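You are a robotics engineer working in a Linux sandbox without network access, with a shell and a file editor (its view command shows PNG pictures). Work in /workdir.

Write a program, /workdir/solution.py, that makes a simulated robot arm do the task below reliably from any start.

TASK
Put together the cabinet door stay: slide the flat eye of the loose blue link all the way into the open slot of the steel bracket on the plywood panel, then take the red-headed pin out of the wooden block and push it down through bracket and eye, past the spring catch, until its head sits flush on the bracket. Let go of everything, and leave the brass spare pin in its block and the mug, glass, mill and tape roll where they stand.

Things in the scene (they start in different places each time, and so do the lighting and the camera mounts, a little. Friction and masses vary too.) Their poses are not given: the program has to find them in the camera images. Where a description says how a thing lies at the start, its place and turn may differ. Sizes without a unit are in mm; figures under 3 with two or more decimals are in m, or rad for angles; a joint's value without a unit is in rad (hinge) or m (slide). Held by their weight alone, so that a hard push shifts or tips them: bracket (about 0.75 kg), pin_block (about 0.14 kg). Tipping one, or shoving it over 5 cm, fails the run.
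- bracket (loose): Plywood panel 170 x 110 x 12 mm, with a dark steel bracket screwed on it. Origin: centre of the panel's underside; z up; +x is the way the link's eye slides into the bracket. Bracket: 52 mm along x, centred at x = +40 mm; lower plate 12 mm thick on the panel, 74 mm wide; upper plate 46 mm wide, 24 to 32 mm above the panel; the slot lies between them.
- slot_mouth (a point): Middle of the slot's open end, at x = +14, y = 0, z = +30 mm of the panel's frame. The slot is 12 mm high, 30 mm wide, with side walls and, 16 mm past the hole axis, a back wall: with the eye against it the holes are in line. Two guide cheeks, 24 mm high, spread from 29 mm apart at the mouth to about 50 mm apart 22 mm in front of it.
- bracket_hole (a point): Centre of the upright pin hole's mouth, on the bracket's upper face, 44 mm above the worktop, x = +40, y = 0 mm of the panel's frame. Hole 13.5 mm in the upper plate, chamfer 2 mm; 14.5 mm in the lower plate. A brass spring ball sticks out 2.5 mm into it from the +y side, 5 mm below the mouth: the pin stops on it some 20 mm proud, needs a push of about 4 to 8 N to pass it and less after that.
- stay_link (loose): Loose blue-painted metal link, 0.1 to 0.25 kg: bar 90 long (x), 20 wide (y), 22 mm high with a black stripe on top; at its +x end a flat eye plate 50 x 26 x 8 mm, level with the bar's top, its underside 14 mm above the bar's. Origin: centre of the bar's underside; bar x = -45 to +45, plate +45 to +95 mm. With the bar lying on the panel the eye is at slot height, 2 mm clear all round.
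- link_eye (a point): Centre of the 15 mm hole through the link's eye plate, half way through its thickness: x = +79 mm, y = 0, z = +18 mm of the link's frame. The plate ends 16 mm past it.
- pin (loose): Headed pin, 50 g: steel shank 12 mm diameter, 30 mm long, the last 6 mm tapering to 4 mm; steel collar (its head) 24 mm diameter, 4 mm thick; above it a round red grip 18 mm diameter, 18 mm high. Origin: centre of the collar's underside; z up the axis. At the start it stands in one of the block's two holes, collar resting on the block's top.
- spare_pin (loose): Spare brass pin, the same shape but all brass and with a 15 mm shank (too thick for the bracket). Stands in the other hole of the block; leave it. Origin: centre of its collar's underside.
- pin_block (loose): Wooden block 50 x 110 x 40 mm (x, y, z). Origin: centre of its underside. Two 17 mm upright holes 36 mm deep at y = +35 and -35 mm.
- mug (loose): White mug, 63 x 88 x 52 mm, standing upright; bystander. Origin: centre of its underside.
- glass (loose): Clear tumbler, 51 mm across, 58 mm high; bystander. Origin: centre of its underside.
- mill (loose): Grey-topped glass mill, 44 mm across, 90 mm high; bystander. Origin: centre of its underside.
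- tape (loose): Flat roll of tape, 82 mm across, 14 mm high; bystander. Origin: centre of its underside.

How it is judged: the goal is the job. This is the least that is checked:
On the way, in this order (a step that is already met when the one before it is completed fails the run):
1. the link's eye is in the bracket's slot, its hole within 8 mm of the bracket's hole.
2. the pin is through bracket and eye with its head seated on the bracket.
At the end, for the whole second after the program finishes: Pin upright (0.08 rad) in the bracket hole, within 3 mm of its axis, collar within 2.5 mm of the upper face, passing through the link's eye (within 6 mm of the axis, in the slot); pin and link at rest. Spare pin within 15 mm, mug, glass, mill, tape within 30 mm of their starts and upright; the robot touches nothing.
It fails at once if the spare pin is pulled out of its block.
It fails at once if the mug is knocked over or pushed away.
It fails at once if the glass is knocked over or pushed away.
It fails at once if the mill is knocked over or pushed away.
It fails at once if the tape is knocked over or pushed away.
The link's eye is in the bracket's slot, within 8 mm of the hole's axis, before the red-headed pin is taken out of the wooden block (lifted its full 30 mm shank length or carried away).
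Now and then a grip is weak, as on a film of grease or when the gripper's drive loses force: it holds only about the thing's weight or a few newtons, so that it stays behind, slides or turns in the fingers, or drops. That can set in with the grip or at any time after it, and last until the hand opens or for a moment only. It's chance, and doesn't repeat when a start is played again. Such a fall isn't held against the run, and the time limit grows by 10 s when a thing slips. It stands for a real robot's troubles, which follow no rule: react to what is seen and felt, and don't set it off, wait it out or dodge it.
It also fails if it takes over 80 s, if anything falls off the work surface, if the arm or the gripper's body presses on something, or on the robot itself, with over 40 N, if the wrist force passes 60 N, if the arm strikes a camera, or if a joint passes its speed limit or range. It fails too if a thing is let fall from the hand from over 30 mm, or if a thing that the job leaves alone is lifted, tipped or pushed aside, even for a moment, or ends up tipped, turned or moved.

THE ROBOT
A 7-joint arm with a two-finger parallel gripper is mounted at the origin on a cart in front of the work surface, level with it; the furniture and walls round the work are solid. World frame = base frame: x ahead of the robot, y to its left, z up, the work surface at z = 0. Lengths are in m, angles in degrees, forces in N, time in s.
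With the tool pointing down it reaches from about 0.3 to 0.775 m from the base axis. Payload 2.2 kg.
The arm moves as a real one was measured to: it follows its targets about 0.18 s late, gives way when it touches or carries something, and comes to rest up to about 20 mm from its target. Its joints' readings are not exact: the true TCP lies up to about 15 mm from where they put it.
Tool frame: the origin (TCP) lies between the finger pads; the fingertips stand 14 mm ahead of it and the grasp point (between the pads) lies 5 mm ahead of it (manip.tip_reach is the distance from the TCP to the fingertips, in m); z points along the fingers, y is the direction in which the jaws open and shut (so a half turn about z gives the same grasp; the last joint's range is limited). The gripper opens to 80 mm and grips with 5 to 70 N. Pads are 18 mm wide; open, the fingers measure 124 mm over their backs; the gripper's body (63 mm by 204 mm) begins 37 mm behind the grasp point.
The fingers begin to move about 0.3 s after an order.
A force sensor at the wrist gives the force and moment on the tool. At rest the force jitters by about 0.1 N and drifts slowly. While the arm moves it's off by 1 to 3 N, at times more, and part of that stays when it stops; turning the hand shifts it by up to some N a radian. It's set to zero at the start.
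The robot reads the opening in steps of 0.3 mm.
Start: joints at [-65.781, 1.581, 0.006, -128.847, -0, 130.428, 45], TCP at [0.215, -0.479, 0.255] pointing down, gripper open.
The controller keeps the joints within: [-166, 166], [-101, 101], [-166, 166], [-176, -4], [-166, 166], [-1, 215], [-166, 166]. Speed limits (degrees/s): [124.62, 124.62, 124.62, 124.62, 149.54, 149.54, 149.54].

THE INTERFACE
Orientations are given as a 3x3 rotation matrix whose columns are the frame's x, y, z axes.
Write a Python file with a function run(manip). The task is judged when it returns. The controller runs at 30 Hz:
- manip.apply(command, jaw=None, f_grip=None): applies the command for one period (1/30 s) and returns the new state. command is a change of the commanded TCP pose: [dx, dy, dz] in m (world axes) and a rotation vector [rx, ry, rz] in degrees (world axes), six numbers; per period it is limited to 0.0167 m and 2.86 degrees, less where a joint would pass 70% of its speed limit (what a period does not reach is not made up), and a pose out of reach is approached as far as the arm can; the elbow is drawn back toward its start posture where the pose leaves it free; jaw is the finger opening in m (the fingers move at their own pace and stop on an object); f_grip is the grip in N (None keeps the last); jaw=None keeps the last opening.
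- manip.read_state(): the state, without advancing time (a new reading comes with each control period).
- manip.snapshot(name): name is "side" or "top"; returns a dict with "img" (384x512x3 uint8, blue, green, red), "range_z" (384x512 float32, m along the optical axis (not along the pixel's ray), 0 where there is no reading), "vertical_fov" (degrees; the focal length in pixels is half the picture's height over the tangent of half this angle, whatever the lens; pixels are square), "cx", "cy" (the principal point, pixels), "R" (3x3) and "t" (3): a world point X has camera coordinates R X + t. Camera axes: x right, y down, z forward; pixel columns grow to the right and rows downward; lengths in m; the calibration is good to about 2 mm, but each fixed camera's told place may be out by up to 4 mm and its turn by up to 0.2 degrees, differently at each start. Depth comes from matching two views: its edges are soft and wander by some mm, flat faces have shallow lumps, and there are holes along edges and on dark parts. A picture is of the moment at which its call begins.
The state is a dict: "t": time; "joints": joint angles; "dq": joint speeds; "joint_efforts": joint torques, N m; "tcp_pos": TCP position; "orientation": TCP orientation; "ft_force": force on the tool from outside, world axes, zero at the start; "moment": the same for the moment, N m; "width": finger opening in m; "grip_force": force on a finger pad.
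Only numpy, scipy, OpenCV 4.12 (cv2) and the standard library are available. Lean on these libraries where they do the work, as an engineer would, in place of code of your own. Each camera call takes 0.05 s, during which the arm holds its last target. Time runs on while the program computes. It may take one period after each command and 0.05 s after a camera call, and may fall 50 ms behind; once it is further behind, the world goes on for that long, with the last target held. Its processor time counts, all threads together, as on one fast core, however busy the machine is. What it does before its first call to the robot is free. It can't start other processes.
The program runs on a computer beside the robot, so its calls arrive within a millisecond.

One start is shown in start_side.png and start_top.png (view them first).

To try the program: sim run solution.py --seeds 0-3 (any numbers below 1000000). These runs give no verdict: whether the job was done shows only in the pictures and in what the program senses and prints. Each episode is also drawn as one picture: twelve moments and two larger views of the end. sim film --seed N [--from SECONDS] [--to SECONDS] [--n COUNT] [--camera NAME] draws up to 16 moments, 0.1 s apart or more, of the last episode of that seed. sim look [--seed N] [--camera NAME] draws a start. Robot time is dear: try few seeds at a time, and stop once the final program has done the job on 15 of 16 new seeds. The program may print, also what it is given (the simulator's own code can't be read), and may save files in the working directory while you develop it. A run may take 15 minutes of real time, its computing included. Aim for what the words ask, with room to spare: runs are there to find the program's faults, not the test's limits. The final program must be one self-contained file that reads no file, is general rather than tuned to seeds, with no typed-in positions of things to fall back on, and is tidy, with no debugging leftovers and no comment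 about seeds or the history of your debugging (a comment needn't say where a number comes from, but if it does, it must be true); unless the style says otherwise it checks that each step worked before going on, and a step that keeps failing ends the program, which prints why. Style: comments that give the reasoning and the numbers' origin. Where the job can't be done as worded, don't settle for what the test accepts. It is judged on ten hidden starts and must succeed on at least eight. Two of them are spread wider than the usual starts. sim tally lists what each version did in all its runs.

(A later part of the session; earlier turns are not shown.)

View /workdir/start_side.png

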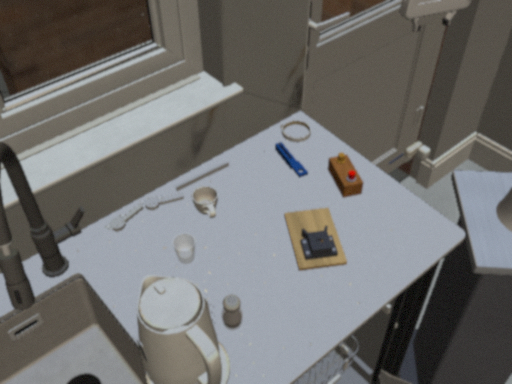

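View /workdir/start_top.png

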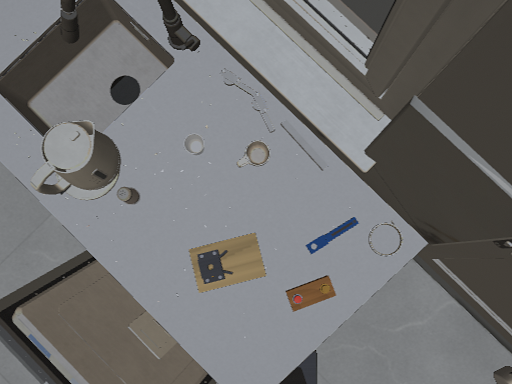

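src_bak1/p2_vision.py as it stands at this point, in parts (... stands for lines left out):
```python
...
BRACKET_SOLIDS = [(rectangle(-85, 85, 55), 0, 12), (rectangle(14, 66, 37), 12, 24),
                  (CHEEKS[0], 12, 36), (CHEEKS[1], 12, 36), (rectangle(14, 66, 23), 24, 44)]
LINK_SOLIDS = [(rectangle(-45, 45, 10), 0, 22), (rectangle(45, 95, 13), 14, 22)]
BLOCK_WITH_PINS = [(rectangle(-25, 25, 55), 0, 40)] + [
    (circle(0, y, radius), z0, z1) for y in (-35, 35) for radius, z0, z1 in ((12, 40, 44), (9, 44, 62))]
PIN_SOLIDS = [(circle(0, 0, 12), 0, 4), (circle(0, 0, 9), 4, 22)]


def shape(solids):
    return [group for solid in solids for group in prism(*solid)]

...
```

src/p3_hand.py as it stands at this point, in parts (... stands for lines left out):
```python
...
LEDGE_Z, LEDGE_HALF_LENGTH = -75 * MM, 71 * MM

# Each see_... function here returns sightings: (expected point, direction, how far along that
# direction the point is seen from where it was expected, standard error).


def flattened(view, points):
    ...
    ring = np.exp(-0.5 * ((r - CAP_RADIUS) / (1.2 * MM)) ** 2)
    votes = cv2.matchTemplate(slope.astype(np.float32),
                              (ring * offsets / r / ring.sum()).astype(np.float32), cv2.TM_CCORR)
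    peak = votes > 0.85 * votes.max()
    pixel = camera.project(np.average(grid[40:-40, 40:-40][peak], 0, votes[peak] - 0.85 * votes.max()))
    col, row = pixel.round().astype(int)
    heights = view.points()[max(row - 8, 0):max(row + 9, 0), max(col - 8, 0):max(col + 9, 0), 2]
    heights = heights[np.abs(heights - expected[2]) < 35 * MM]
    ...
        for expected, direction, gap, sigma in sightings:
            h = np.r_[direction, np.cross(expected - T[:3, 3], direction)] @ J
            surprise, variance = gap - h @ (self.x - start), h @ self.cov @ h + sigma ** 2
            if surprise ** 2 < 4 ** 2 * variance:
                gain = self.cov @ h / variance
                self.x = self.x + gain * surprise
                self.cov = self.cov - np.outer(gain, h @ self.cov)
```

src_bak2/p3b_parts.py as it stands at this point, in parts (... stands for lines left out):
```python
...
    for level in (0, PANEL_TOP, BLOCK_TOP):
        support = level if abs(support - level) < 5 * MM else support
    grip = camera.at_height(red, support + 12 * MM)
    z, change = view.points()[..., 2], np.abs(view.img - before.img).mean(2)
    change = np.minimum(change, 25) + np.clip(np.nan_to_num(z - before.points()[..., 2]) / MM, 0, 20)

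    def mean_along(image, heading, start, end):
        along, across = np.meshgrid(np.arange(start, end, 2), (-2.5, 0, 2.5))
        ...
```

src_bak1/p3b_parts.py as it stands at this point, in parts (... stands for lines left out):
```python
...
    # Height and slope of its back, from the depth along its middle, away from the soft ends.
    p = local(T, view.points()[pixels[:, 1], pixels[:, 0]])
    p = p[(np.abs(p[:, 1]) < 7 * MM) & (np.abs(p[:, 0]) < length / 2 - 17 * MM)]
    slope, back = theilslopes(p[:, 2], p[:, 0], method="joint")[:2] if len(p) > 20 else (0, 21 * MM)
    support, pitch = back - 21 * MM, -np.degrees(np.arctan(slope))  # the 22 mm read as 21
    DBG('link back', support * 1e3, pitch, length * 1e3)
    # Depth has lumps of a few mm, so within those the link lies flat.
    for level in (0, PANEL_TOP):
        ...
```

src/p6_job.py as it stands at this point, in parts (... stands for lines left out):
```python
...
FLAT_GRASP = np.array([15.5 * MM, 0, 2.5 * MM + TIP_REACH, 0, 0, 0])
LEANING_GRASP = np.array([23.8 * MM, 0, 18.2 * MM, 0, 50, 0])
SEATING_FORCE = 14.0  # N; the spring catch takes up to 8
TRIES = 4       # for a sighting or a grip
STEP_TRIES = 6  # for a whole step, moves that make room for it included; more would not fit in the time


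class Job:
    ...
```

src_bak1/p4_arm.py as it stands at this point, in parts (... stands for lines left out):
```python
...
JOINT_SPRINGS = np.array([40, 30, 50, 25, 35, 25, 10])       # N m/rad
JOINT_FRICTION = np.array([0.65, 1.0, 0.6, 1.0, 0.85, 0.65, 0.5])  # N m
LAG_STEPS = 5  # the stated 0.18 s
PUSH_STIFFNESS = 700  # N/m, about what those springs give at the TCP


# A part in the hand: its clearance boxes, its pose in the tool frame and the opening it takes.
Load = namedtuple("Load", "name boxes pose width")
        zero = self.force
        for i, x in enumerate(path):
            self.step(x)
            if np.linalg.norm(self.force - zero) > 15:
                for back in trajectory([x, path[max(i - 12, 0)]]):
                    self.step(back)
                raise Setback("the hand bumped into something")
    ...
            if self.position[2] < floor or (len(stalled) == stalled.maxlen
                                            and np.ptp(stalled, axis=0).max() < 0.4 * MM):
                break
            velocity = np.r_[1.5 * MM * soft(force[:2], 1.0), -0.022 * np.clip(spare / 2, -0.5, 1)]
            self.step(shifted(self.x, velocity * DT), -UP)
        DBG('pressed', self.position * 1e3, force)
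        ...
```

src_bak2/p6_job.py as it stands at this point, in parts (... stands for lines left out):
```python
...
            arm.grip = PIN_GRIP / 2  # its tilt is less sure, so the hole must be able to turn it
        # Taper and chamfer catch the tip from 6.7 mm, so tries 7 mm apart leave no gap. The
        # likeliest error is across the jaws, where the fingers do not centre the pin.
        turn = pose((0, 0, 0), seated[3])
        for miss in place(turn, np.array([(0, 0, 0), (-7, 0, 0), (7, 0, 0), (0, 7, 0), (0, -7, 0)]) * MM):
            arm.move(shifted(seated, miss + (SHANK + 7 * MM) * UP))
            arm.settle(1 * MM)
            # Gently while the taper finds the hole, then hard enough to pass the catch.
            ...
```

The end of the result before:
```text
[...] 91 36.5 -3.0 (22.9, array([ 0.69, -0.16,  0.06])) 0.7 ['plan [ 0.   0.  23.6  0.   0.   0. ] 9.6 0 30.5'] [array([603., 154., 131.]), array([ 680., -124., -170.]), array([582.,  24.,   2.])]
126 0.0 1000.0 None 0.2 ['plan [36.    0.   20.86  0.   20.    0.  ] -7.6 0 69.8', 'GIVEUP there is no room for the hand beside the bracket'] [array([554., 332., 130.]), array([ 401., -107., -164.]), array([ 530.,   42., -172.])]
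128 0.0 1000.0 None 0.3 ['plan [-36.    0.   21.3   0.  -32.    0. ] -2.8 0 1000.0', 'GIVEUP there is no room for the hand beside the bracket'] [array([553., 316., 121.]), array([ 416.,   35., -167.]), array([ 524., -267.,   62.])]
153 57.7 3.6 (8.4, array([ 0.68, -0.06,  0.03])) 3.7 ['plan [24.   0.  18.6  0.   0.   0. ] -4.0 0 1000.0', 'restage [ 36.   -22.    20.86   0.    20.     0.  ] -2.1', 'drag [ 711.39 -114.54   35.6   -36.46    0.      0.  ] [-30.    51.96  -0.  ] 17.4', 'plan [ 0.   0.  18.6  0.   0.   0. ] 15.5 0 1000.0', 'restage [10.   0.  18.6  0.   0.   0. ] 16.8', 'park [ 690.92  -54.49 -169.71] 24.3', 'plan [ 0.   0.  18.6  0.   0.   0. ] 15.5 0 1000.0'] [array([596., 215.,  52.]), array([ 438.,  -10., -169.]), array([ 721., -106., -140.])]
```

```bash
cd /workdir && cat > build.py <<'E'
import re,glob,ast
src=''.join(open(f).read() for f in ['src/p1_base.py','src/p2_vision.py','src/p3_hand.py','src/p3b_parts.py','src/p4_arm.py','src/p5_plan.py','src/p6_job.py'])
src=''.join(l for l in src.splitlines(True) if 'DBG(' not in l)
src=re.sub(r'\n\n+(# -{64} )',r'\n\n\n\1',src)
src=re.sub(r'([^\n])\n(# -{64} )',r'\1\n\n\n\2',src)
open('solution.py','w').write(src.rstrip()+'\n')
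t=ast.parse(src)
loads={n.id for n in ast.walk(t) if isinstance(n,ast.Name) and isinstance(n.ctx,ast.Load)}|{n.attr for n in ast.walk(t) if isinstance(n,ast.Attribute) and isinstance(n.ctx,ast.Load)}
for n in ast.walk(t):
    if isinstance(n,(ast.FunctionDef,ast.ClassDef)) and n.name not in loads and n.name!='__init__':print('unused def',n.name)
    if isinstance(n,ast.Attribute) and isinstance(n.ctx,ast.Store) and n.attr not in loads:print('unused attr',n.attr)
    if isinstance(n,ast.FunctionDef):
        L={m.id for m in ast.walk(n) if isinstance(m,ast.Name) and isinstance(m.ctx,ast.Load)}
        for m in {m.id for m in ast.walk(n) if isinstance(m,ast.Name) and isinstance(m.ctx,ast.Store)}|{a.arg for a in n.args.args}:
            if m not in L and m not in('_','self'):print('unused local',n.name,m)
for n in t.body:
    if isinstance(n,ast.Assign):
        for m in ast.walk(n):
            if isinstance(m,ast.Name) and isinstance(m.ctx,ast.Store) and m.id not in loads:print('unused const',m.id)
for i,l in enumerate(src.split('\n')):
    if len(l)>100:print(i+1,len(l),l)
E
python build.py
```

```text
unused local eye_shift misfit
253 104     (circle(0, y, radius), z0, z1) for y in (-35, 35) for radius, z0, z1 in ((12, 40, 44), (9, 44, 62))]
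425 103     pixel = camera.project(np.average(grid[40:-40, 40:-40][peak], 0, votes[peak] - 0.85 * votes.max()))
445 103     p = local(tool, view.points()[max(row - 60, 0):row + 10, max(col - 60, 0):col + 60].reshape(-1, 3))
466 101         return ridge[np.clip(np.round(height + slope * y - z[0]).astype(int) + extra, 0, len(z) - 1),
601 104     link, misfit = fit_shape(view, EYE_PLATE, expected @ pose(seen - drawn), free=(0, 1), ignore=hidden)
620 103     origin[2] = fit_shape(beside, PIN_HEAD, pose(np.r_[hole[:2], z]), (3, 2, 2, 2, 2), (0, 2))[0][2, 3]
635 101     change = np.minimum(change, 25) + np.clip(np.nan_to_num(z - before.points()[..., 2]) / MM, 0, 20)
666 106     return ("lying", lying_pin(above, before, red, height)) if standing is None else ("bracket", standing)
931 104         # the follower room within the controller's 86; leaning swings the whole forearm, and is slower.
1000 109     if np.abs(error).max() > 3e-3 or np.any(q < JOINT_LOW + 12) or np.any(q > JOINT_HIGH - 12) or q[3] > -45:
1091 103                    lambda slant: min(clearance(LINK_BOXES, link_on_panel(panel, x * MM, slant), points)
1106 102 PIN_GRASP = COLLAR + 2.5 * MM + TIP_REACH  # tips just over the collar, to push on it should they slip
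1107 101 PIN_LIFT = SHANK + 18 * MM  # clear of a hole even if the whole red grip has slid through the fingers
1115 104 STEP_TRIES = 6  # for a whole step, moves that make room for it included; more would not fit in the time
1133 104         self.inland = cv2.distanceTransform(cv2.medianBlur(worktop.astype(np.uint8), 9), cv2.DIST_L2, 5)
1214 103             stops = [((back + 2 * up) / 0.02, toward_base(np.r_[position, 0.11 + up, yaw, 0, 0], back))
1343 101             return self.slide_link(self.take_link(self.orient(self.slide_grasp, [self.link])), slant)
1359 104         square = [(cost, g) for cost, g in link_grasps() if not g[1] or abs(g[0] - LINK_COM_X) < 5 * MM]
1362 103         self.slide_grasp, free_at_panel = best_of(link_grasps((0,)), lambda g: room_at_panel(tuple(g)))
1392 101             raise Setback(f"the fingers closed to {arm.width / MM:.0f} mm, not squarely on the link")
1439 102         while tip_of(self.link, self.panel)[0] < HOME_TIP_X + 4 * MM and tip_x < HOME_TIP_X + 20 * MM:
1440 107             force, near_home = arm.force - arm.zero, tip_of(self.link, self.panel)[0] > HOME_TIP_X - 6 * MM
1443 105             if len(drags) > 5 and min(drags[-3:]) > min(np.median(drags) + (1.5 if near_home else 3), 5):
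1454 104                 panel = fit_shape(view, BRACKET, self.panel, (6, 5, 4, 3), (0, 1), view.mask("blue"))[0]
1536 105         grasp = self.orient(np.array([MOUTH_X - 16 * MM, 0, 37 * MM + TIP_REACH, 0, 0, 0]), [self.panel])
1576 103         options = [within_wrist_range(seated(np.r_[mouth, yaw, lean, 0])) for yaw in range(0, 360, 15)]
1580 101             raise GiveUp("the hand cannot lean far enough at the hole to set the fallen pin upright")
1632 101         xs = [within_wrist_range(hand_at(bed, g)) for g in (LEANING_GRASP, half_turn(LEANING_GRASP))]
1650 105         grasp, free = best_of([(abs(pitch) / 10, np.r_[FLAT_GRASP[:4], pitch, 0] + [0, 0, lift, 0, 0, 0])
1655 103         self.come_down(within_wrist_range(hand_at(bed, self.orient(grasp, [bed]))), PIN_OPENING, "pin")
1677 106         for miss in place(turn, np.array([(0, 0, 0), (-7, 0, 0), (7, 0, 0), (0, 7, 0), (0, -7, 0)]) * MM):
```

```bash
cd /workdir && rm -rf src_bak3 && cp -r src src_bak3 && python - <<'E'
def sub(f,a,b):
    f='src/'+f;s=open(f).read(); assert s.count(a)==1,(f,a,s.count(a)); open(f,'w').write(s.replace(a,b))
sub('p2_vision.py','''BLOCK_WITH_PINS = [(rectangle(-25, 25, 55), 0, 40)] + [
    (circle(0, y, radius), z0, z1) for y in (-35, 35) for radius, z0, z1 in ((12, 40, 44), (9, 44, 62))]
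PIN_SOLIDS = [(circle(0, 0, 12), 0, 4), (circle(0, 0, 9), 4, 22)]
''','''PIN_SOLIDS = [(circle(0, 0, 12), 0, 4), (circle(0, 0, 9), 4, 22)]
BLOCK_WITH_PINS = [(rectangle(-25, 25, 55), 0, 40)] + [
    (outline + (0, y), 40 + z0, 40 + z1) for y in (-35, 35) for outline, z0, z1 in PIN_SOLIDS]
''')
sub('p3_hand.py','''    peak = votes > 0.85 * votes.max()
    pixel = camera.project(np.average(grid[40:-40, 40:-40][peak], 0, votes[peak] - 0.85 * votes.max()))
''','''    peak = np.maximum(votes - 0.85 * votes.max(), 0)
    pixel = camera.project(np.average(grid[40:-40, 40:-40].reshape(-1, 3), 0, peak.ravel()))
''')
sub('p3_hand.py','''    p = local(tool, view.points()[max(row - 60, 0):row + 10, max(col - 60, 0):col + 60].reshape(-1, 3))
''','''    window = view.points()[max(row - 60, 0):row + 10, max(col - 60, 0):col + 60]
    p = local(tool, window.reshape(-1, 3))
''')
sub('p3_hand.py','''        return ridge[np.clip(np.round(height + slope * y - z[0]).astype(int) + extra, 0, len(z) - 1),
                     columns]
''','''        rows = np.round(height + slope * y - z[0]).astype(int) + extra
        return ridge[np.clip(rows, 0, len(z) - 1), columns]
''')
sub('p3_hand.py','''# direction the point is seen from where it was expected, standard error).
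''','''# direction the point is seen from where it was expected, standard error). The standard errors
# are about the scatter seen from one sighting to the next.
''')
sub('p3_hand.py','''            if surprise ** 2 < 4 ** 2 * variance:
''','''            if surprise ** 2 < 4 ** 2 * variance:  # beyond four sigma it is a false find
''')
sub('p3b_parts.py','''    link, misfit = fit_shape(view, EYE_PLATE, expected @ pose(seen - drawn), free=(0, 1), ignore=hidden)
    DBG('eye', (seen - drawn) * 1e3, local(expected, link[:3, 3]) * 1e3, misfit)
''','''    link, _ = fit_shape(view, EYE_PLATE, expected @ pose(seen - drawn), free=(0, 1), ignore=hidden)
    DBG('eye', (seen - drawn) * 1e3, local(expected, link[:3, 3]) * 1e3)
''')
sub('p3b_parts.py','''    origin[2] = fit_shape(beside, PIN_HEAD, pose(np.r_[hole[:2], z]), (3, 2, 2, 2, 2), (0, 2))[0][2, 3]
    return pose(origin)
''','''    fitted, _ = fit_shape(beside, PIN_HEAD, pose((*hole[:2], z)), (3, 2, 2, 2, 2), free=(0, 2))
    return pose((*origin[:2], fitted[2, 3]))
''')
sub('p3b_parts.py','''    z, change = view.points()[..., 2], np.abs(view.img - before.img).mean(2)
    change = np.minimum(change, 25) + np.clip(np.nan_to_num(z - before.points()[..., 2]) / MM, 0, 20)
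''','''    z = view.points()[..., 2]
    change = (np.minimum(np.abs(view.img - before.img).mean(2), 25)
              + np.clip(np.nan_to_num(z - before.points()[..., 2]) / MM, 0, 20))
''')
sub('p3b_parts.py','''    return ("lying", lying_pin(above, before, red, height)) if standing is None else ("bracket", standing)
''','''    if standing is None:
        return "lying", lying_pin(above, before, red, height)
    return "bracket", standing
''')
sub('p3b_parts.py','''    slope, back = theilslopes(p[:, 2], p[:, 0], method="joint")[:2] if len(p) > 20 else (0, 21 * MM)
    support, pitch = back - 21 * MM, -np.degrees(np.arctan(slope))  # the 22 mm read as 21
''','''    reading = BAR_HEIGHT - 1 * MM  # what the depth picture makes of the narrow bar
    slope, back = theilslopes(p[:, 2], p[:, 0], method="joint")[:2] if len(p) > 20 else (0, reading)
    support, pitch = back - reading, -np.degrees(np.arctan(slope))
''')
sub('p5_plan.py','''        # Up and down is where things are near, so that goes at half speed. 70 degrees/s leaves
        # the follower room within the controller's 86; leaning swings the whole forearm, and is slower.
''','''        # Up and down is where things are near, so that goes at half speed. 70 degrees/s leaves
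        # the follower room within the controller's 86. Leaning swings the whole forearm, and is
        # slower.
''')
sub('p5_plan.py','''    if np.abs(error).max() > 3e-3 or np.any(q < JOINT_LOW + 12) or np.any(q > JOINT_HIGH - 12) or q[3] > -45:
        return -np.inf
''','''    # It must be reached with 12 degrees to spare in each joint, and with the elbow well bent.
    spare = np.minimum(q - JOINT_LOW, JOINT_HIGH - q).min()
    if np.abs(error).max() > 3e-3 or spare < 12 or q[3] > -45:
        return -np.inf
''')
sub('p5_plan.py','''    return best_of(((abs(slant) / 4, slant) for slant in (0, -5, 5, -10, 10, -15, 15)),
                   lambda slant: min(clearance(LINK_BOXES, link_on_panel(panel, x * MM, slant), points)
                                     for x in (ENTRY_TIP_X / MM, 16, 22, 28, 34)))
''','''
    def tail_room(slant):
        return min(clearance(LINK_BOXES, link_on_panel(panel, x, slant), points)
                   for x in (ENTRY_TIP_X, 16 * MM, 22 * MM, 28 * MM, 34 * MM))

    # 15 degrees is well within the cheeks' flare of 25.
    return best_of(((abs(slant) / 4, slant) for slant in (0, -5, 5, -10, 10, -15, 15)), tail_room)
''')
sub('p5_plan.py','''    return min(room(x, points, 34 * MM) for x in xs + [shifted(x, HOVER * UP) for x in xs[::2]])
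''','''    xs += [shifted(x, HOVER * UP) for x in xs[::2]]
    return min(room(x, points, BAR_WIDTH + RELEASE) for x in xs)
''')
sub('p5_plan.py','''HOVER = 28 * MM  # the fingertips then clear the link, and a carried link the bracket, by 10 mm
''','''HOVER = 28 * MM    # fingertips that were 5 mm over a support are then 11 mm over a link on it
RELEASE = 14 * MM  # how far the fingers open to let go: 7 mm a side outdoes the hand's straying
''')
f='p6_job.py'
sub(f,'''LINK_GRIP, PIN_GRIP = 50.0, 40.0  # N
PIN_OPENING = 38 * MM  # 7 mm clear of the collar on either side
PIN_GRASP = COLLAR + 2.5 * MM + TIP_REACH  # tips just over the collar, to push on it should they slip
PIN_LIFT = SHANK + 18 * MM  # clear of a hole even if the whole red grip has slid through the fingers
''','''LINK_GRIP, PIN_GRIP = 50.0, 40.0  # N; firm, as the link may be gripped far from its centre of mass
PIN_OPENING = 38 * MM  # 7 mm clear of the collar on either side
# The fingertips stand just over the collar, so that they push on it should the grip slip.
PIN_GRASP = COLLAR + 2.5 * MM + TIP_REACH
# The shank clears its hole even if nearly all the red grip has slid through the fingers.
PIN_LIFT = SHANK + 18 * MM
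''')
sub(f,'''TRIES = 4       # for a sighting or a grip
STEP_TRIES = 6  # for a whole step, moves that make room for it included; more would not fit in the time
''','''TRIES = 4       # for a sighting or a grip
STEP_TRIES = 6  # for a whole step, moves that make room included; each takes 10 s or more
''')
sub(f,'''        worktop = ~(above.points()[..., 2] < -15 * MM)
        self.inland = cv2.distanceTransform(cv2.medianBlur(worktop.astype(np.uint8), 9), cv2.DIST_L2, 5)
''','''        worktop = (~(above.points()[..., 2] < -15 * MM)).astype(np.uint8)
        self.inland = cv2.distanceTransform(cv2.medianBlur(worktop, 9), cv2.DIST_L2, 5)  # pixels
''')
sub(f,'''            stops = [((back + 2 * up) / 0.02, toward_base(np.r_[position, 0.11 + up, yaw, 0, 0], back))
                     for back in (0, 0.04, 0.08, 0.12, 0.16) for up in (0, 0.03)]
''','''            over = np.r_[position, 0.11, yaw, 0, 0]  # the fingertips just over the mill's height
            stops = [((back + 2 * up) / 0.02, toward_base(shifted(over, up * UP), back))
                     for back in (0, 0.04, 0.08, 0.12, 0.16) for up in (0, 0.03)]
''')
sub(f,'''        """First sighting of the hand: on the way to `goal`, but clear by more than its error."""
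''','''        """First sighting of the hand: near `goal`, but clear of things by twice the arm's error."""
''')
s=open('src/'+f).read()
a=s.index('    def fit_link(');b=s.index('    def orient(')
s=s[:a]+'''    def fit_link(self):
        """One try at getting the link home, or a move that makes the next try possible."""
        if is_started(self.link, self.panel):
            return self.push_link_on()
        slant, tail_room = plan_entry(self.panel, self.obstacles(panel=False, link=False))
        if tail_room < 3 * MM and self.make_room():
            return
        entry, near_panel = link_on_panel(self.panel, ENTRY_TIP_X, slant), self.round_the_slot()
        near_link = around(self.obstacles(link=False), self.link[:3, 3], 0.22)

        @functools.cache
        def room_at_panel(*grasp):
            return slide_room(self.panel, np.array(grasp), near_panel, ENTRY_TIP_X, slant)

        def room_throughout(grasp):
            free = room_at_panel(*centred(grasp))
            return min(free, pick_room(self.link, grasp, near_link)) if free > 0 else free

        # Pulled over by a finger away from its centre of mass, the link turns and wedges askew.
        grasp, free = best_of([(cost, g) for cost, g in link_grasps()
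                               if not g[1] or abs(g[0] - LINK_COM_X) < 5 * MM], room_throughout)
        DBG('plan', grasp * [1e3, 1e3, 1e3, 1, 1, 1], free * 1e3, slant, tail_room * 1e3)
        self.slide_grasp, free_at_panel = best_of(link_grasps((0,)), lambda g: room_at_panel(*g))
        if free_at_panel < 0:
            raise GiveUp("there is no room for the hand beside the bracket")
        # Moving the link first helps only if it is at the link that room is short.
        cramped = free < min(LEAST_ROOM, free_at_panel - 1 * MM) or free < 0
        grasp = self.orient(grasp, [self.link, entry])
        if grasp is None or cramped:
            return self.restage_link(near_link)
        grasp = self.take_link(grasp)
        self.rise()
        self.slide_link(self.lay_link_at(entry, grasp), slant)

    def push_link_on(self):
        """Grip a link that has stopped short on the panel, and slide it the rest of the way."""
        start_x, points = tip_of(self.link, self.panel)[0], self.round_the_slot()
        slant = wrap(yaw_of(self.link) - yaw_of(self.panel))
        self.link = pose((*self.link[:2, 3], PANEL_TOP), yaw_of(self.link))
        self.slide_grasp, _ = best_of(link_grasps((0,)), lambda g: min(
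            pick_room(self.link, g, points), slide_room(self.panel, g, points, start_x, slant)))
        self.slide_link(self.take_link(self.orient(self.slide_grasp, [self.link])), slant)

'''+s[b:]
a=s.index('    def slide_link(');b=s.index('    def restage_link(')
s=s[:a]+'''    def slide_link(self, grasp, slant):
        """Slide the held link along the panel until its eye meets the slot's back wall."""
        arm, forward, left = self.arm, self.panel[:3, 0], self.panel[:3, 1]
        in_hand = np.linalg.inv(hand_pose(grasp))

        def on_track(tip_x):
            x = hand_at(link_on_panel(self.panel, tip_x, slant), grasp)
            return np.r_[x[:3], arm.x[3] + wrap(x[3] - arm.x[3]), x[4:]]

        self.link = arm.tool @ in_hand
        start_x = aim_x = tip_x = tip_of(self.link, self.panel)[0]
        start_gap, aside, drags = arm.x - on_track(start_x), 0.0, []
        watched, self.pushed_twice = start_x > MOUTH_X + 8 * MM, start_x > HOME_TIP_X - 5 * MM
        # The panel itself slides at about 3 N, so the stroke ends 4 mm past the wall at most.
        while tip_x < HOME_TIP_X + 4 * MM and aim_x < HOME_TIP_X + 20 * MM:
            force = arm.force - arm.zero
            drags.append(-force @ forward)
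            # The back wall shows as a lasting step on top of the sliding friction.
            wall = 1.5 if tip_x > HOME_TIP_X - 6 * MM else 3
            if len(drags) > 5 and min(drags[-3:]) > min(np.median(drags) + wall, 5):
                break
            aim_x += (0.015 if aim_x > HOME_TIP_X - 4 * MM else 0.025) * DT
            aside += YIELDING * DT * soft(force @ left, 1.0)
            fading = start_gap * np.clip(1 - (aim_x - start_x) / (8 * MM), 0, 1)
            # A little weight keeps the bar on the panel, and so the eye at the slot's height.
            arm.step(shifted(on_track(aim_x) + fading, aside * left), forward, weight=1.5)
            self.link = arm.tool @ in_hand
            tip_x = tip_of(self.link, self.panel)[0]
            # An eye that has caught on the mouth may shove the panel along almost unfelt.
            if not watched and tip_x > MOUTH_X + 11 * MM:
                watched, view = True, self.side.look()
                panel, _ = fit_shape(view, BRACKET, self.panel, (6, 5, 4, 3), free=(0, 1),
                                     ignore=view.mask("blue"))
                DBG('panel moved', local(self.panel, panel[:3, 3]) * 1e3)
                if local(self.panel, panel[:3, 3])[0] > 4 * MM:
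                    break
        DBG('slid', tip_of(self.link, self.panel) * 1e3, force @ self.panel[:3, :3])
        # Some lead is kept, or the hand would spring back with the link before the fingers open.
        arm.stop_here(forward)
        arm.x = shifted(arm.x, 2 * MM * forward)
        self.let_go()

'''+s[b:]
open('src/'+f,'w').write(s)
sub('p4_arm.py',"PUSH_STIFFNESS = 700  # N/m, about what those springs give at the TCP\n\n","PUSH_STIFFNESS = 700  # N/m, about what those springs give at the TCP\nYIELDING = 1.5 * MM   # m/s per N of side force: with that stiffness it relaxes in about 1 s\n")
sub('p4_arm.py',"""            velocity = np.r_[1.5 * MM * soft(force[:2], 1.0), -0.022 * np.clip(spare / 2, -0.5, 1)]""","""            velocity = np.r_[YIELDING * soft(force[:2], 1.0), -0.022 * np.clip(spare / 2, -0.5, 1)]""")
sub('p4_arm.py',"""            if np.linalg.norm(self.force - zero) > 15:
""","""            if np.linalg.norm(self.force - zero) > 15:  # well over the sensor's error in motion
""")
sub(f,'''            raise Setback(f"the fingers closed to {arm.width / MM:.0f} mm, not squarely on the link")''','''            raise Setback(f"the fingers closed to {arm.width / MM:.0f} mm, not square on the link")''')
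sub(f,'''        grasp = self.orient(np.array([MOUTH_X - 16 * MM, 0, 37 * MM + TIP_REACH, 0, 0, 0]), [self.panel])
        goal = within_wrist_range(hand_at(self.panel, grasp))
        self.come_down(goal, 4 * MM, "bracket")
''','''        before_lip = np.array([MOUTH_X - 16 * MM, 0, 37 * MM + TIP_REACH, 0, 0, 0])
        goal = within_wrist_range(hand_at(self.panel, self.orient(before_lip, [self.panel])))
        self.come_down(goal, 4 * MM, "bracket")
''')
sub(f,'''        options = [within_wrist_range(seated(np.r_[mouth, yaw, lean, 0])) for yaw in range(0, 360, 15)]
''','''        options = [within_wrist_range(seated(np.r_[mouth, yaw, lean, 0]))
                   for yaw in range(0, 360, 15)]
''')
sub(f,'"the hand cannot lean far enough at the hole to set the fallen pin upright"','"the hand cannot lean far enough at the hole to stand the fallen pin up"')
sub(f,'''        xs = [within_wrist_range(hand_at(bed, g)) for g in (LEANING_GRASP, half_turn(LEANING_GRASP))]
''','''        xs = [within_wrist_range(hand_at(bed, grasp))
              for grasp in (LEANING_GRASP, half_turn(LEANING_GRASP))]
''')
sub(f,'''        grasp, free = best_of([(abs(pitch) / 10, np.r_[FLAT_GRASP[:4], pitch, 0] + [0, 0, lift, 0, 0, 0])
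''','''        grasp, free = best_of([(abs(pitch) / 10, FLAT_GRASP + [0, 0, lift, 0, pitch, 0])
''')
sub(f,'''        self.come_down(within_wrist_range(hand_at(bed, self.orient(grasp, [bed]))), PIN_OPENING, "pin")
''','''        goal = within_wrist_range(hand_at(bed, self.orient(grasp, [bed])))
        self.come_down(goal, PIN_OPENING, "pin")
''')
sub(f,'''        turn = pose((0, 0, 0), seated[3])
        for miss in place(turn, np.array([(0, 0, 0), (-7, 0, 0), (7, 0, 0), (0, 7, 0), (0, -7, 0)]) * MM):
''','''        misses = np.array([(0, 0, 0), (-7, 0, 0), (7, 0, 0), (0, 7, 0), (0, -7, 0)]) * MM
        for miss in place(pose((0, 0, 0), seated[3]), misses):
''')
sub(f,'''    def let_go(self, rise=HOVER):
        self.arm.fingers(min(self.arm.width + 14 * MM, 80 * MM))
        self.rise(rise)
''','''    def let_go(self):
        self.arm.fingers(min(self.arm.width + RELEASE, 80 * MM))
        self.rise()
''')
sub(f,"arm.fingers(min(arm.width + 14 * MM, 80 * MM))","arm.fingers(min(arm.width + RELEASE, 80 * MM))")
sub(f,"        arm.fingers(34 * MM)\n","        arm.fingers(BAR_WIDTH + RELEASE)\n")
sub(f,'''        self.say("done: the link is home and the pin is seated")
''','''        x, y, z = (local(self.panel, self.pin[:3, 3]) - HOLE) / MM
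        self.say(f"done: the link is home and the pin is seated, seen {np.hypot(x, y):.1f} mm "
                 f"off the hole's axis with its collar at {z:+.1f} mm")
''')
sub(f,'''        # Near the base and on its way back to the start, the arm hides none of the worktop.
''','''        # A resting pose of the robot's own, between its start and the worktop: from there the arm
        # hides none of the worktop.
''')
sub(f,'''    def fit_pin(self):
''','''    def fit_pin(self):
        """One try at seating the pin, from wherever it was last seen."""
''')
E
sh mk.sh; python build.py; python t11.py | cut -c1-150 | head -8; python t17.py 6 | head -3; sed -n '/the job$/,$p' solution.py
```

```text
0.059195756912231445 6153
6 4.0 tilt 0 [-3.5 -0.  -7.7] [2.1 0.7 1.8] [0.2] [-9.3  1.8 -8.4]
6 5.4 tilt 20 [0.1 0.1 0.9] [ 2.2  2.  -1.2] [1.1] [-8.3  4.  -8.2]
6 12.0 tilt 20 [-1.   2.6  1. ] [] [] [-9.7  1.6 -8.1]
# ---------------------------------------------------------------- the job

LINK_GRIP, PIN_GRIP = 50.0, 40.0  # N; firm, as the link may be gripped far from its centre of mass
PIN_OPENING = 38 * MM  # 7 mm clear of the collar on either side
# The fingertips stand just over the collar, so that they push on it should the grip slip.
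PIN_GRASP = COLLAR + 2.5 * MM + TIP_REACH
# The shank clears its hole even if nearly all the red grip has slid through the fingers.
PIN_LIFT = SHANK + 18 * MM
# Grasps of a pin on its side, in a frame on the worktop under its collar, x toward its head.
# Both keep the fingertips 2.5 mm over the worktop and the pads just off the collar. Leaning by 50
# degrees over the head, the hand stands the pin up by leaning as far the other way.
FLAT_GRASP = np.array([15.5 * MM, 0, 2.5 * MM + TIP_REACH, 0, 0, 0])
LEANING_GRASP = np.array([23.8 * MM, 0, 18.2 * MM, 0, 50, 0])
SEATING_FORCE = 14.0  # N; the spring catch takes up to 8
TRIES = 4       # for a sighting or a grip
STEP_TRIES = 6  # for a whole step, moves that make room included; each takes 10 s or more


class Job:
    def __init__(self, manip):
        self.manip, self.arm = manip, Arm(manip)
        # The blur, in pixels, is that at which drawn parts match each camera's pictures best.
        self.top, self.side = Camera(manip, "top", 0.3), Camera(manip, "side", 1.0)
        above, beside = self.top.look(4), self.side.look(3)
        self.top.level(above)
        self.side.level(beside)
        self.panel = self.block = self.before = None
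        self.locate(above, beside)
        register(beside, [(BRACKET, self.panel), (BLOCK, self.block), (LINK, self.link)])
        self.clutter = find_clutter(above, beside,
                                    [(BRACKET_SOLIDS, self.panel), (LINK_SOLIDS, self.link),
                                     (BLOCK_WITH_PINS, self.block)], self.arm.position)
        worktop = (~(above.points()[..., 2] < -15 * MM)).astype(np.uint8)
        self.inland = cv2.distanceTransform(cv2.medianBlur(worktop, 9), cv2.DIST_L2, 5)  # pixels
        self.first_panel = self.panel
        self.calibrated = self.pushed_twice = self.pin_pressed = False
        self.slide_grasp = None

    def run(self):
        """Do whatever the last look says is next, until a look shows the job done."""
        tries = Counter()
        while not (self.link_is_home() and self.pin_is_seated()):
            step, name = ((self.fit_pin, "seating the pin") if self.link_is_home()
                          else (self.fit_link, "sliding the link in"))
            tries[name] += 1
            if tries[name] > STEP_TRIES:
                raise GiveUp(f"{name} did not work in {STEP_TRIES} tries")
            self.say(name)
            try:
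                step()
            except Setback as setback:
                self.say(setback)
                self.empty_hand()
            self.look_again()
        x, y, z = (local(self.panel, self.pin[:3, 3]) - HOLE) / MM
        self.say(f"done: the link is home and the pin is seated, seen {np.hypot(x, y):.1f} mm "
                 f"off the hole's axis with its collar at {z:+.1f} mm")

    def say(self, text):
        print(f"{self.arm.state['t']:5.1f} s: {text}")

    # ------------------------------------------------------------ looking

    def locate(self, above, beside):
        """Find all the parts in views that the arm is out of."""
        panel, block = find_woodwork(above)
        self.panel = self.panel if panel is None else panel
        self.block = self.block if block is None else block
        if self.panel is None or self.block is None:
            raise GiveUp("the panel or the pin block is not in sight")
        self.link = find_link(above, self.panel)
        self.pin_place, self.pin = find_pin(above, beside, self.before, self.panel, self.block)
        if self.pin_place == "block":
            self.before, self.socket = above, self.pin[:3, 3]

    def look_again(self):
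        """Take the hand out of the cameras' way and find everything afresh."""
        arm = self.arm
        # A resting pose of the robot's own, between its start and the worktop: from there the arm
        # hides none of the worktop.
        aside = np.array([0.29, -0.24, 0.15, np.clip(arm.x[3], -110, 140), 0, 0])
        for _ in range(2):
            try:
                self.travel(aside)
                break
            except Setback as setback:
                self.say(setback)
                aside[2] += 0.05
        arm.wait(0.2)
        self.locate(self.top.look(3), self.side.look(2))

    def sight_hand(self):
        """Correct the arm's calibration where it stands; returns the side view that was used."""
        arm, calibration = self.arm, self.arm.calibration
        arm.settle(3 * MM)
        joints = arm.state["joints"]
        above, beside = self.top.look(), self.side.look()
        # The hand may still creep by a fraction of a mm while the pictures are taken.
        joints_after = self.manip.read_state()["joints"]
        looks = [(see_cap, above, joints)] if np.abs(arm.x[4:]).max() < 25 else []
        # Beyond 55 degrees from broadside too little of the body's side is seen.
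        if facing(self.side, arm.tool) > 0.57 and np.abs(arm.x[4:]).max() < 35:
            looks += [(see, beside, (joints + joints_after) / 2) for see in (see_ledge, see_body)]
        calibration.loosen()
        seen = []
        for see, view, q in looks:
            seen.append(see(view, calibration.tool(q)[0]))
            calibration.update(q, seen[-1])
        self.calibrated |= sum(map(bool, seen)) >= 2
        arm.sense(self.manip.read_state())
        return beside

    def calibrate_near(self, goal):
        """First sighting of the hand: near `goal`, but clear of things by twice the arm's error."""
        points, broadside = self.obstacles(), 90 if goal[3] > -10 else -90
        yaw = np.clip(goal[3], broadside - 35, broadside + 35)
        for position in np.linspace(goal[:2], self.panel[:2, 3], TRIES):
            over = np.r_[position, 0.11, yaw, 0, 0]  # the fingertips just over the mill's height
            stops = [((back + 2 * up) / 0.02, toward_base(shifted(over, up * UP), back))
                     for back in (0, 0.04, 0.08, 0.12, 0.16) for up in (0, 0.03)]
            stop, _ = best_of(stops, lambda x: room(x, points, self.arm.jaw), 32 * MM)
            self.travel(stop, margin=32 * MM)
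            self.sight_hand()
            if self.calibrated:
                return
        raise GiveUp("the cameras do not make out the hand")

    # ------------------------------------------------------------ getting about

    def obstacles(self, panel=True, link=True, pin=True):
        points = [self.clutter, top_points(BLOCK_WITH_PINS, self.block)]
        points += [top_points(BRACKET_SOLIDS, self.panel)] if panel else []
        points += [top_points(LINK_SOLIDS, self.link)] if link else []
        if pin and self.pin_place != "block":
            points.append(top_points(PIN_SOLIDS, self.pin))
        return np.vstack(points)

    def on_worktop(self, points, margin):
        """Whether points of the worktop's plane lie well inside its edge."""
        cols, rows = np.clip(self.top.project(points).round().astype(int), 0,
                             np.array(self.inland.shape[::-1]) - 1).T
        return self.inland[rows, cols].min() * self.top.pose[2, 3] / self.top.focal > margin

    def travel(self, goal, margin=14 * MM):
        arm = self.arm
        carried = arm.held and arm.held.name
        points = self.obstacles(link=carried != "link", pin=carried != "pin")
        arm.follow(plan_route(arm.x, goal, points, max(arm.width, arm.jaw), arm.held, margin))

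    def rise(self, height=HOVER):
        # Slowly, because the hand keeps to its line better and things are near.
        self.arm.move(shifted(self.arm.x, height * UP), speed=0.08)

    def come_down(self, goal, opening, what):
        """Bring the empty hand from above to `goal`."""
        arm = self.arm
        arm.jaw = opening
        if not self.calibrated:
            self.calibrate_near(goal)
        self.travel(shifted(goal, HOVER * UP))
        self.sight_hand()
        arm.settle()
        if arm.lower(goal[2], slow_from=goal[2] + 6 * MM) and arm.position[2] > goal[2] + 4 * MM:
            raise Setback(f"the hand was stopped on its way down to the {what}")

    def let_go(self):
        self.arm.fingers(min(self.arm.width + RELEASE, 80 * MM))
        self.rise()

    def put_down(self, ends, next_room):
        """Put the held part down flat in the nearest open place; returns its pose there.

        `ends` are its ends in its own frame, and `next_room` gives the clearance that its next
        grasp would have at a pose.
        """
        arm, name = self.arm, self.arm.held.name
        points = self.obstacles(link=name != "link", pin=name != "pin")
        held = hand_pose(arm.x) @ arm.held.pose
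        grasp = np.r_[local(held, arm.x[:3]), wrap(arm.x[3] - yaw_of(held)), arm.x[4:]]
        grasp[4] -= pitch_of(held) * np.cos(np.radians(grasp[3]))

        def room_at(spot):
            x = within_wrist_range(hand_at(spot, grasp))
            if (x is None or not 0.42 < np.linalg.norm(x[:2]) < 0.7
                    or not self.on_worktop(place(spot, ends), 0.04)):
                return -np.inf
            near = around(points, x, 0.33)
            free = room(x, near, 40 * MM, arm.held)
            return min(free, next_room(spot, near) + 5 * MM) if free > 0 else free

        steps = np.arange(-6, 7) * 0.035
        spots = [(np.hypot(dx, dy) / 0.03 + abs(turn) / 30,
                  pose((held[0, 3] + dx, held[1, 3] + dy, 0), yaw_of(held) + turn))
                 for dx in steps for dy in steps for turn in (0, -30, 30, -60, 60, -100, 100)]
        spot, free = best_of(spots, room_at, 18 * MM)
        if free < LEAST_ROOM:
            raise GiveUp(f"there is no open place for the {name}")
        goal = within_wrist_range(hand_at(spot, grasp))
        self.travel(shifted(goal, (HOVER + 10 * MM) * UP))
        arm.settle(4 * MM)
        arm.lower(goal[2] - 6 * MM, slow_from=goal[2] + 10 * MM)
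        if arm.position[2] > goal[2] + 4 * MM:
            # It hangs askew: with the lightest grip the worktop turns it flat again.
            arm.grip = 5.0
            arm.press(goal[2], 10, arm.zero)
            arm.stop_here(UP)
        self.let_go()
        return spot

    def empty_hand(self):
        """After a setback: put away what is still held, and lift the fingers clear."""
        arm = self.arm
        try:
            if arm.held:
                put_away = (self.park_link if arm.held.name == "link" else
                            self.return_pin if arm.held.boxes is PIN_BOXES else self.park_pin)
                return put_away()
        except Setback as setback:
            self.say(setback)
            if arm.held:
                raise GiveUp(f"the {arm.held.name} cannot be put down safely") from None
        if arm.state["grip_force"] > 0 and arm.width > 3 * MM:
            arm.fingers(min(arm.width + RELEASE, 80 * MM))
        arm.stop_here(UP)
        self.rise(np.clip(0.1 - arm.x[2], 0, HOVER))

    # ------------------------------------------------------------ the link

    def link_is_home(self):
        # The pin's taper draws the eye into line from 5.5 mm, and the view is good to a pixel,
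        # 2.5 mm. If a second push leaves the link looking a little short, the view is at fault.
        short = HOME_TIP_X - tip_of(self.link, self.panel)[0]
        return is_started(self.link, self.panel) and short < (5 if self.pushed_twice else 3) * MM

    def round_the_slot(self):
        """What the hand may meet while it slides the link; the plywood is its floor."""
        points = around(self.obstacles(link=False), place(self.panel, (-0.06, 0, 0)), 0.28)
        return points[points[:, 2] > PANEL_TOP + 2 * MM]

    def fit_link(self):
        """One try at getting the link home, or a move that makes the next try possible."""
        if is_started(self.link, self.panel):
            return self.push_link_on()
        slant, tail_room = plan_entry(self.panel, self.obstacles(panel=False, link=False))
        if tail_room < 3 * MM and self.make_room():
            return
        entry, near_panel = link_on_panel(self.panel, ENTRY_TIP_X, slant), self.round_the_slot()
        near_link = around(self.obstacles(link=False), self.link[:3, 3], 0.22)

        @functools.cache
        def room_at_panel(*grasp):
            return slide_room(self.panel, np.array(grasp), near_panel, ENTRY_TIP_X, slant)

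        def room_throughout(grasp):
            free = room_at_panel(*centred(grasp))
            return min(free, pick_room(self.link, grasp, near_link)) if free > 0 else free

        # Pulled over by a finger away from its centre of mass, the link turns and wedges askew.
        grasp, free = best_of([(cost, g) for cost, g in link_grasps()
                               if not g[1] or abs(g[0] - LINK_COM_X) < 5 * MM], room_throughout)
        self.slide_grasp, free_at_panel = best_of(link_grasps((0,)), lambda g: room_at_panel(*g))
        if free_at_panel < 0:
            raise GiveUp("there is no room for the hand beside the bracket")
        # Moving the link first helps only if it is at the link that room is short.
        cramped = free < min(LEAST_ROOM, free_at_panel - 1 * MM) or free < 0
        grasp = self.orient(grasp, [self.link, entry])
        if grasp is None or cramped:
            return self.restage_link(near_link)
        grasp = self.take_link(grasp)
        self.rise()
        self.slide_link(self.lay_link_at(entry, grasp), slant)

    def push_link_on(self):
        """Grip a link that has stopped short on the panel, and slide it the rest of the way."""
        start_x, points = tip_of(self.link, self.panel)[0], self.round_the_slot()
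< truncated lines 280-364 >
...nk = arm.tool @ in_hand
            tip_x = tip_of(self.link, self.panel)[0]
            # An eye that has caught on the mouth may shove the panel along almost unfelt.
            if not watched and tip_x > MOUTH_X + 11 * MM:
                watched, view = True, self.side.look()
                panel, _ = fit_shape(view, BRACKET, self.panel, (6, 5, 4, 3), free=(0, 1),
                                     ignore=view.mask("blue"))
                if local(self.panel, panel[:3, 3])[0] > 4 * MM:
                    break
        # Some lead is kept, or the hand would spring back with the link before the fingers open.
        arm.stop_here(forward)
        arm.x = shifted(arm.x, 2 * MM * forward)
        self.let_go()

    def restage_link(self, points):
        """Move a link that cannot go straight to the panel to an open place."""
        grasp, free = best_of(link_grasps(), lambda g: pick_room(self.link, g, points))
        if free < LEAST_ROOM and self.drag_link(free):
            return
        if free < 0:
            raise GiveUp("there is no room for the hand round the link")
        self.say("moving the link to where it can be gripped better")
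        self.take_link(self.orient(grasp, [self.link]), slack=12 * MM)
        self.rise()
        self.park_link()

    def drag_link(self, room_now):
        """Draw a hemmed-in link out with the shut fingertips on its back; False if it is no use.

        The hand is then higher than when it grips, and may turn its long side to a wall.
        """
        arm, points = self.arm, around(self.obstacles(link=False), self.link[:3, 3], 0.26)
        start = self.hand_over(place(self.link, (LINK_COM_X, 0, BAR_HEIGHT + TIP_REACH)), 0, points)
        # The link keeps 8 mm from everything, or at least comes no nearer than it is.
        gap = min(clearance(LINK_BOXES, self.link, points) - 1 * MM, 8 * MM)
        grasps = [g for _, g in link_grasps((0,), (0,))][:6]

        def room_after(shift):
            for part in np.outer((0.25, 0.5, 0.75, 1), shift):
                link = pose(part) @ self.link
                if (clearance(LINK_BOXES, link, points) < gap
                        or room(shifted(start, part), points, 0) < LEAST_ROOM):
                    return -np.inf
            if not self.on_worktop(place(link, LINK_ENDS), 0.02):
                return -np.inf
            return max(pick_room(link, g, points) for g in grasps)

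        shifts = [(distance / 0.015, pose((0, 0, 0), heading)[:3, 0] * distance)
                  for distance in np.arange(1, 7) * 0.015 for heading in range(0, 360, 20)]
        shift, free = best_of(shifts, room_after, 14 * MM)
        if free < room_now + 3 * MM:
            return False
        self.say(f"drawing the link {np.linalg.norm(shift) / MM:.0f} mm out into the open")
        self.come_down(shifted(start, 5 * MM * UP), 0, "link")
        arm.lower(start[2] - 6 * MM, slow_from=start[2] + 10 * MM)
        # The fingertips hold it better than the worktop does: it was measured to slide at 2.5 N.
        end = shifted(arm.x, shift)
        for x in list(trajectory([arm.x, end], 0.04)) + [end] * 2 * LAG_STEPS:
            arm.step(x, weight=7)
        self.rise()
        return True

    def park_link(self):
        """Put the held link down where it can be taken to the panel from."""
        entries = [link_on_panel(self.panel, ENTRY_TIP_X, slant) for slant in (-15, 15)]

        def next_room(spot, points):
            reachable = self.orient(self.slide_grasp, [spot] + entries) is not None
            return pick_room(spot, self.slide_grasp, points) if reachable else -np.inf

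        self.link = self.put_down(LINK_ENDS, next_room)

    def make_room(self):
        """Push the panel a little way from what blocks the link's tail; False if it cannot be."""
        arm, forward = self.arm, self.panel[:3, 0]
        points, edge = self.obstacles(panel=False), top_points(BRACKET_SOLIDS[:1], np.eye(4))
        moved = np.linalg.norm((self.panel - self.first_panel)[:2, 3])
        # In all, the panel is moved by little more than half of the 50 mm allowed.
        for distance in np.arange(8 * MM, 30 * MM - moved, 4 * MM):
            panel = self.panel @ pose((distance, 0, 0))
            if (plan_entry(panel, self.obstacles(panel=False, link=False))[1] > 7 * MM
                    and clearance([box(0, 85, -55, 55, 0, 100)], panel, points) > 8 * MM
                    and self.on_worktop(place(panel, edge), 0)):
                break
        else:
            return False
        self.say(f"pushing the panel {distance / MM:.0f} mm on to make room for the link's tail")
        # The shut fingers, 18 mm wide, stand between the cheeks and push on the slot's upper lip.
        before_lip = np.array([MOUTH_X - 16 * MM, 0, 37 * MM + TIP_REACH, 0, 0, 0])
        goal = within_wrist_range(hand_at(self.panel, self.orient(before_lip, [self.panel])))
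        self.come_down(goal, 4 * MM, "bracket")
        arm.move(shifted(arm.x, (7 * MM + distance) * forward), speed=0.03)
        arm.settle(2 * MM)
        arm.move(shifted(arm.x, -5 * MM * forward))
        self.rise()
        return True

    # ------------------------------------------------------------ the pin

    def pin_is_seated(self):
        """Felt to go no further, and seen to sit on the bracket (the view is good to 1.5 mm)."""
        return (self.pin_pressed and self.pin_place == "bracket"
                and self.pin[2, 3] < HOLE[2] + 2.5 * MM)

    def hand_over(self, point, opening, points=None):
        """Upright hand coordinates at a point: clear of things, then broadside to the camera."""
        toward = self.side.pose[:2, 3] - point[:2]
        broadside, options = np.degrees(np.arctan2(toward[1], toward[0])), []
        for side, turn in itertools.product((0, 180), range(-90, 90, 15)):
            x = within_wrist_range(np.r_[point, broadside + side + turn, 0, 0])
            if x is not None:
                options.append((abs(turn) / 12 + abs(x[3] - self.arm.x[3]) / 60, x))
        points = around(self.clutter if points is None else points, point, 0.22)
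        return best_of(options, lambda x: min(room(shifted(x, up * UP), points, opening)
                                              for up in (0, 0.045)), 12 * MM)[0]

    def hand_for_hole(self, mouth):
        """Hand coordinates at which the held pin stands seated in a hole."""
        arm, in_hand = self.arm, self.arm.held.pose

        def seated(x):
            return shifted(x, mouth - (hand_pose(x) @ in_hand)[:3, 3])

        # The pin's axis in the tool frame tells how far the hand must lean to set it upright.
        lean = np.degrees(np.arctan2(-in_hand[0, 2], -in_hand[2, 2]))
        if abs(lean) < 10:
            return seated(self.hand_over(mouth + PIN_GRASP * UP, PIN_OPENING))
        points = around(self.obstacles(panel=False, pin=False), mouth, 0.4)
        options = [within_wrist_range(seated(np.r_[mouth, yaw, lean, 0]))
                   for yaw in range(0, 360, 15)]
        goal, free = best_of([(abs(x[3] - arm.x[3]) / 20, x) for x in options if x is not None],
                             lambda x: leaning_room(x, points, PIN_OPENING), 15 * MM)
        if free < LEAST_ROOM:
            raise GiveUp("the hand cannot lean far enough at the hole to stand the fallen pin up")
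        return goal

    def fit_pin(self):
        """One try at seating the pin, from wherever it was last seen."""
        self.pin_pressed = False
        if self.pin_place == "bracket":
            return self.press_pin()
        if self.pin_place == "block":
            self.take_pin()
        elif not self.take_lying_pin():
            return
        self.pin_pressed = self.insert_pin(place(self.panel, HOLE))
        self.pin_place = "bracket"
        self.let_go()

    def close_on_pin(self, boxes, T, headward):
        """Grip the red head, which lies `headward` of the collar; `boxes` have their frame at T."""
        arm = self.arm
        arm.settle(1 * MM, 0.4)
        arm.fingers(0, PIN_GRIP)
        if arm.width > PIN_GRIP_WIDTH + 3 * MM:  # on the collar, which is 6 mm wider
            arm.fingers(PIN_OPENING)
            arm.move(shifted(arm.x, 3 * MM * headward))
            arm.settle()
            arm.fingers(0)
        if abs(arm.width - PIN_GRIP_WIDTH) > 3 * MM:
            raise Setback(f"the fingers closed to {arm.width / MM:.0f} mm, not on the pin's head")
        in_hand = np.linalg.inv(arm.tool) @ T
        in_hand[1, 3] = 0  # the fingers have centred it
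        arm.held = Load("pin", boxes, in_hand, arm.width)

    def take_pin(self):
        """Grip the standing pin by its red head and draw it out of the block."""
        arm, goal = self.arm, self.hand_over(self.pin[:3, 3] + PIN_GRASP * UP, PIN_OPENING)
        self.come_down(goal, PIN_OPENING, "pin")
        for _ in range(TRIES):
            self.close_on_pin(PIN_BOXES, self.pin, UP)
            self.rise(PIN_LIFT)
            if arm.state["grip_force"] > PIN_GRIP / 2:
                return
            self.say("the pads feel a weak grip: putting the pin back to grip it anew")
            arm.lower(goal[2], slow_from=goal[2] + 10 * MM)
            # It can have slid down in the fingers by no more than the length of its head.
            if arm.position[2] > goal[2] + PIN_TOP:
                self.rise(14 * MM)
                raise Setback("the pin did not go back into the block")
            arm.fingers(PIN_OPENING)
            arm.lower(goal[2], slow_from=goal[2] + 6 * MM)
        raise Setback("the fingers get no firm grip on the pin")

    def leaning_pick(self, bed, points):
        """Best hand coordinates for LEANING_GRASP of a pin lying on `bed`, and their clearance."""
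        xs = [within_wrist_range(hand_at(bed, grasp))
              for grasp in (LEANING_GRASP, half_turn(LEANING_GRASP))]
        return best_of([(abs(x[3] - 45) / 30, x) for x in xs if x is not None],
                       lambda x: leaning_room(x, points, PIN_OPENING))

    def take_lying_pin(self):
        """Pick up a fallen pin so that it can be set upright; False if it had to be moved first."""
        head = self.pin[:3, 2] * [1, 1, 0] / np.linalg.norm(self.pin[:2, 2])
        bed = pose(self.pin[:3, 3] - 12 * MM * UP, np.degrees(np.arctan2(head[1], head[0])))
        points = around(self.obstacles(pin=False), bed[:3, 3], 0.4)
        points = points[points[:, 2] > bed[2, 3] + 2 * MM]
        goal, free = self.leaning_pick(bed, points)
        if free > 7 * MM:
            self.say("picking up the fallen pin with the hand leaning")
            self.come_down(goal, PIN_OPENING, "pin")
            self.close_on_pin(PIN_BOXES, self.pin, head)
            self.rise(0.06)
            return True
        self.say("moving the fallen pin to where the hand can lean over it")
        grasp, free = best_of([(abs(pitch) / 10, FLAT_GRASP + [0, 0, lift, 0, pitch, 0])
                               for pitch, lift in ((0, 0), (-20, 2 * MM), (20, 2 * MM))],
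                              lambda g: room(hand_at(bed, g), points, PIN_OPENING))
        if free < 0:
            raise GiveUp("the pin has fallen where the fingers cannot get at it")
        goal = within_wrist_range(hand_at(bed, self.orient(grasp, [bed])))
        self.come_down(goal, PIN_OPENING, "pin")
        self.close_on_pin(LYING_PIN_BOXES, bed, head)
        self.rise()
        self.park_pin()
        return False

    def park_pin(self):
        """Lay the pin, held on its side, where the hand can lean over it."""
        bed = self.put_down([(-SHANK, 0, 0), (PIN_TOP, 0, 0)],
                            lambda spot, points: self.leaning_pick(spot, points)[1])
        self.pin = bed @ pose(12 * MM * UP, 0, 90)

    def insert_pin(self, mouth):
        """Carry the held pin to a hole and push it in; True if it was felt to go no further."""
        arm, seated = self.arm, self.hand_for_hole(mouth)
        self.travel(shifted(seated, PIN_LIFT * UP))
        self.sight_hand()
        if seated[4]:
            arm.grip = PIN_GRIP / 2  # its tilt is less sure, so the hole must be able to turn it
        # Taper and chamfer catch the tip from 6.7 mm, so tries 7 mm apart leave no gap. The
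        # likeliest error is across the jaws, where the fingers do not centre the pin.
        misses = np.array([(0, 0, 0), (-7, 0, 0), (7, 0, 0), (0, 7, 0), (0, -7, 0)]) * MM
        for miss in place(pose((0, 0, 0), seated[3]), misses):
            arm.move(shifted(seated, miss + (SHANK + 7 * MM) * UP))
            arm.settle(1 * MM)
            # Gently while the taper finds the hole, then hard enough to pass the catch.
            arm.press(seated[2] + SHANK - 8 * MM, 5.0)
            stopped = arm.press(seated[2] - 12 * MM, SEATING_FORCE, arm.zero)
            arm.stop_here(UP)
            # On the top face it stands 30 mm proud, less the 4 mm it can slide up in the fingers.
            if arm.position[2] < seated[2] + 23 * MM:
                self.pin = pose(mouth + UP * max(arm.position[2] - seated[2], 0))
                return stopped
            self.rise(7 * MM)
        raise Setback("the pin did not find the hole")

    def return_pin(self):
        """Put the held pin back in the block, where it can be gripped afresh."""
        self.insert_pin(self.socket)
        self.let_go()

    def press_pin(self):
        """Push a pin that already stands in the bracket home with the shut fingertips."""
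        arm = self.arm
        self.say("pressing the pin down with the fingertips")
        goal = self.hand_over(self.pin[:3, 3] + (PIN_TOP + TIP_REACH + 12 * MM) * UP, 0)
        arm.jaw = 0
        self.travel(goal)
        self.sight_hand()
        arm.settle()
        self.pin_pressed = arm.press(HOLE[2] + PIN_TOP + TIP_REACH - 6 * MM, SEATING_FORCE)
        arm.stop_here(UP)
        self.rise(0.015)


def run(manip):
    try:
        Job(manip).run()
    except (GiveUp, Setback) as reason:
        print(f"Stopped: {reason}.")
multiprocessing.pool.RemoteTraceback: 
"""
Traceback (most recent call last):
  File "/workdir/t11.py", line 44, in one
    try:j.run()
        ~~~~~^^
  File "/workdir/sol_dev.py", line 1170, in run
    step()
    ~~~~^^
  File "/workdir/sol_dev.py", line 1395, in fit_link
    self.slide_link(self.lay_link_at(entry, grasp), slant)
    ~~~~~~~~~~~~~~~^^^^^^^^^^^^^^^^^^^^^^^^^^^^^^^^^^^^^^^
  File "/workdir/sol_dev.py", line 1491, in slide_link
    panel, _ = fit_shape(view, BRACKET, self.panel, (6, 5, 4, 3), free=(0, 1),
               ~~~~~~~~~^^^^^^^^^^^^^^^^^^^^^^^^^^^^^^^^^^^^^^^^^^^^^^^^^^^^^^
TypeError: one.<locals>.<lambda>() got an unexpected keyword argument 'free'
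"""

The above exception was the direct cause of the following exception:

Traceback (most recent call last):
  File "/workdir/t11.py", line 49, in <module>
    with Pool(4) as P:R=P.map(one,list(st.out))
                        ~~~~~^^^^^^^^^^^^^^^^^^
TypeError: one.<locals>.<lambda>() got an unexpected keyword argument 'free'
```

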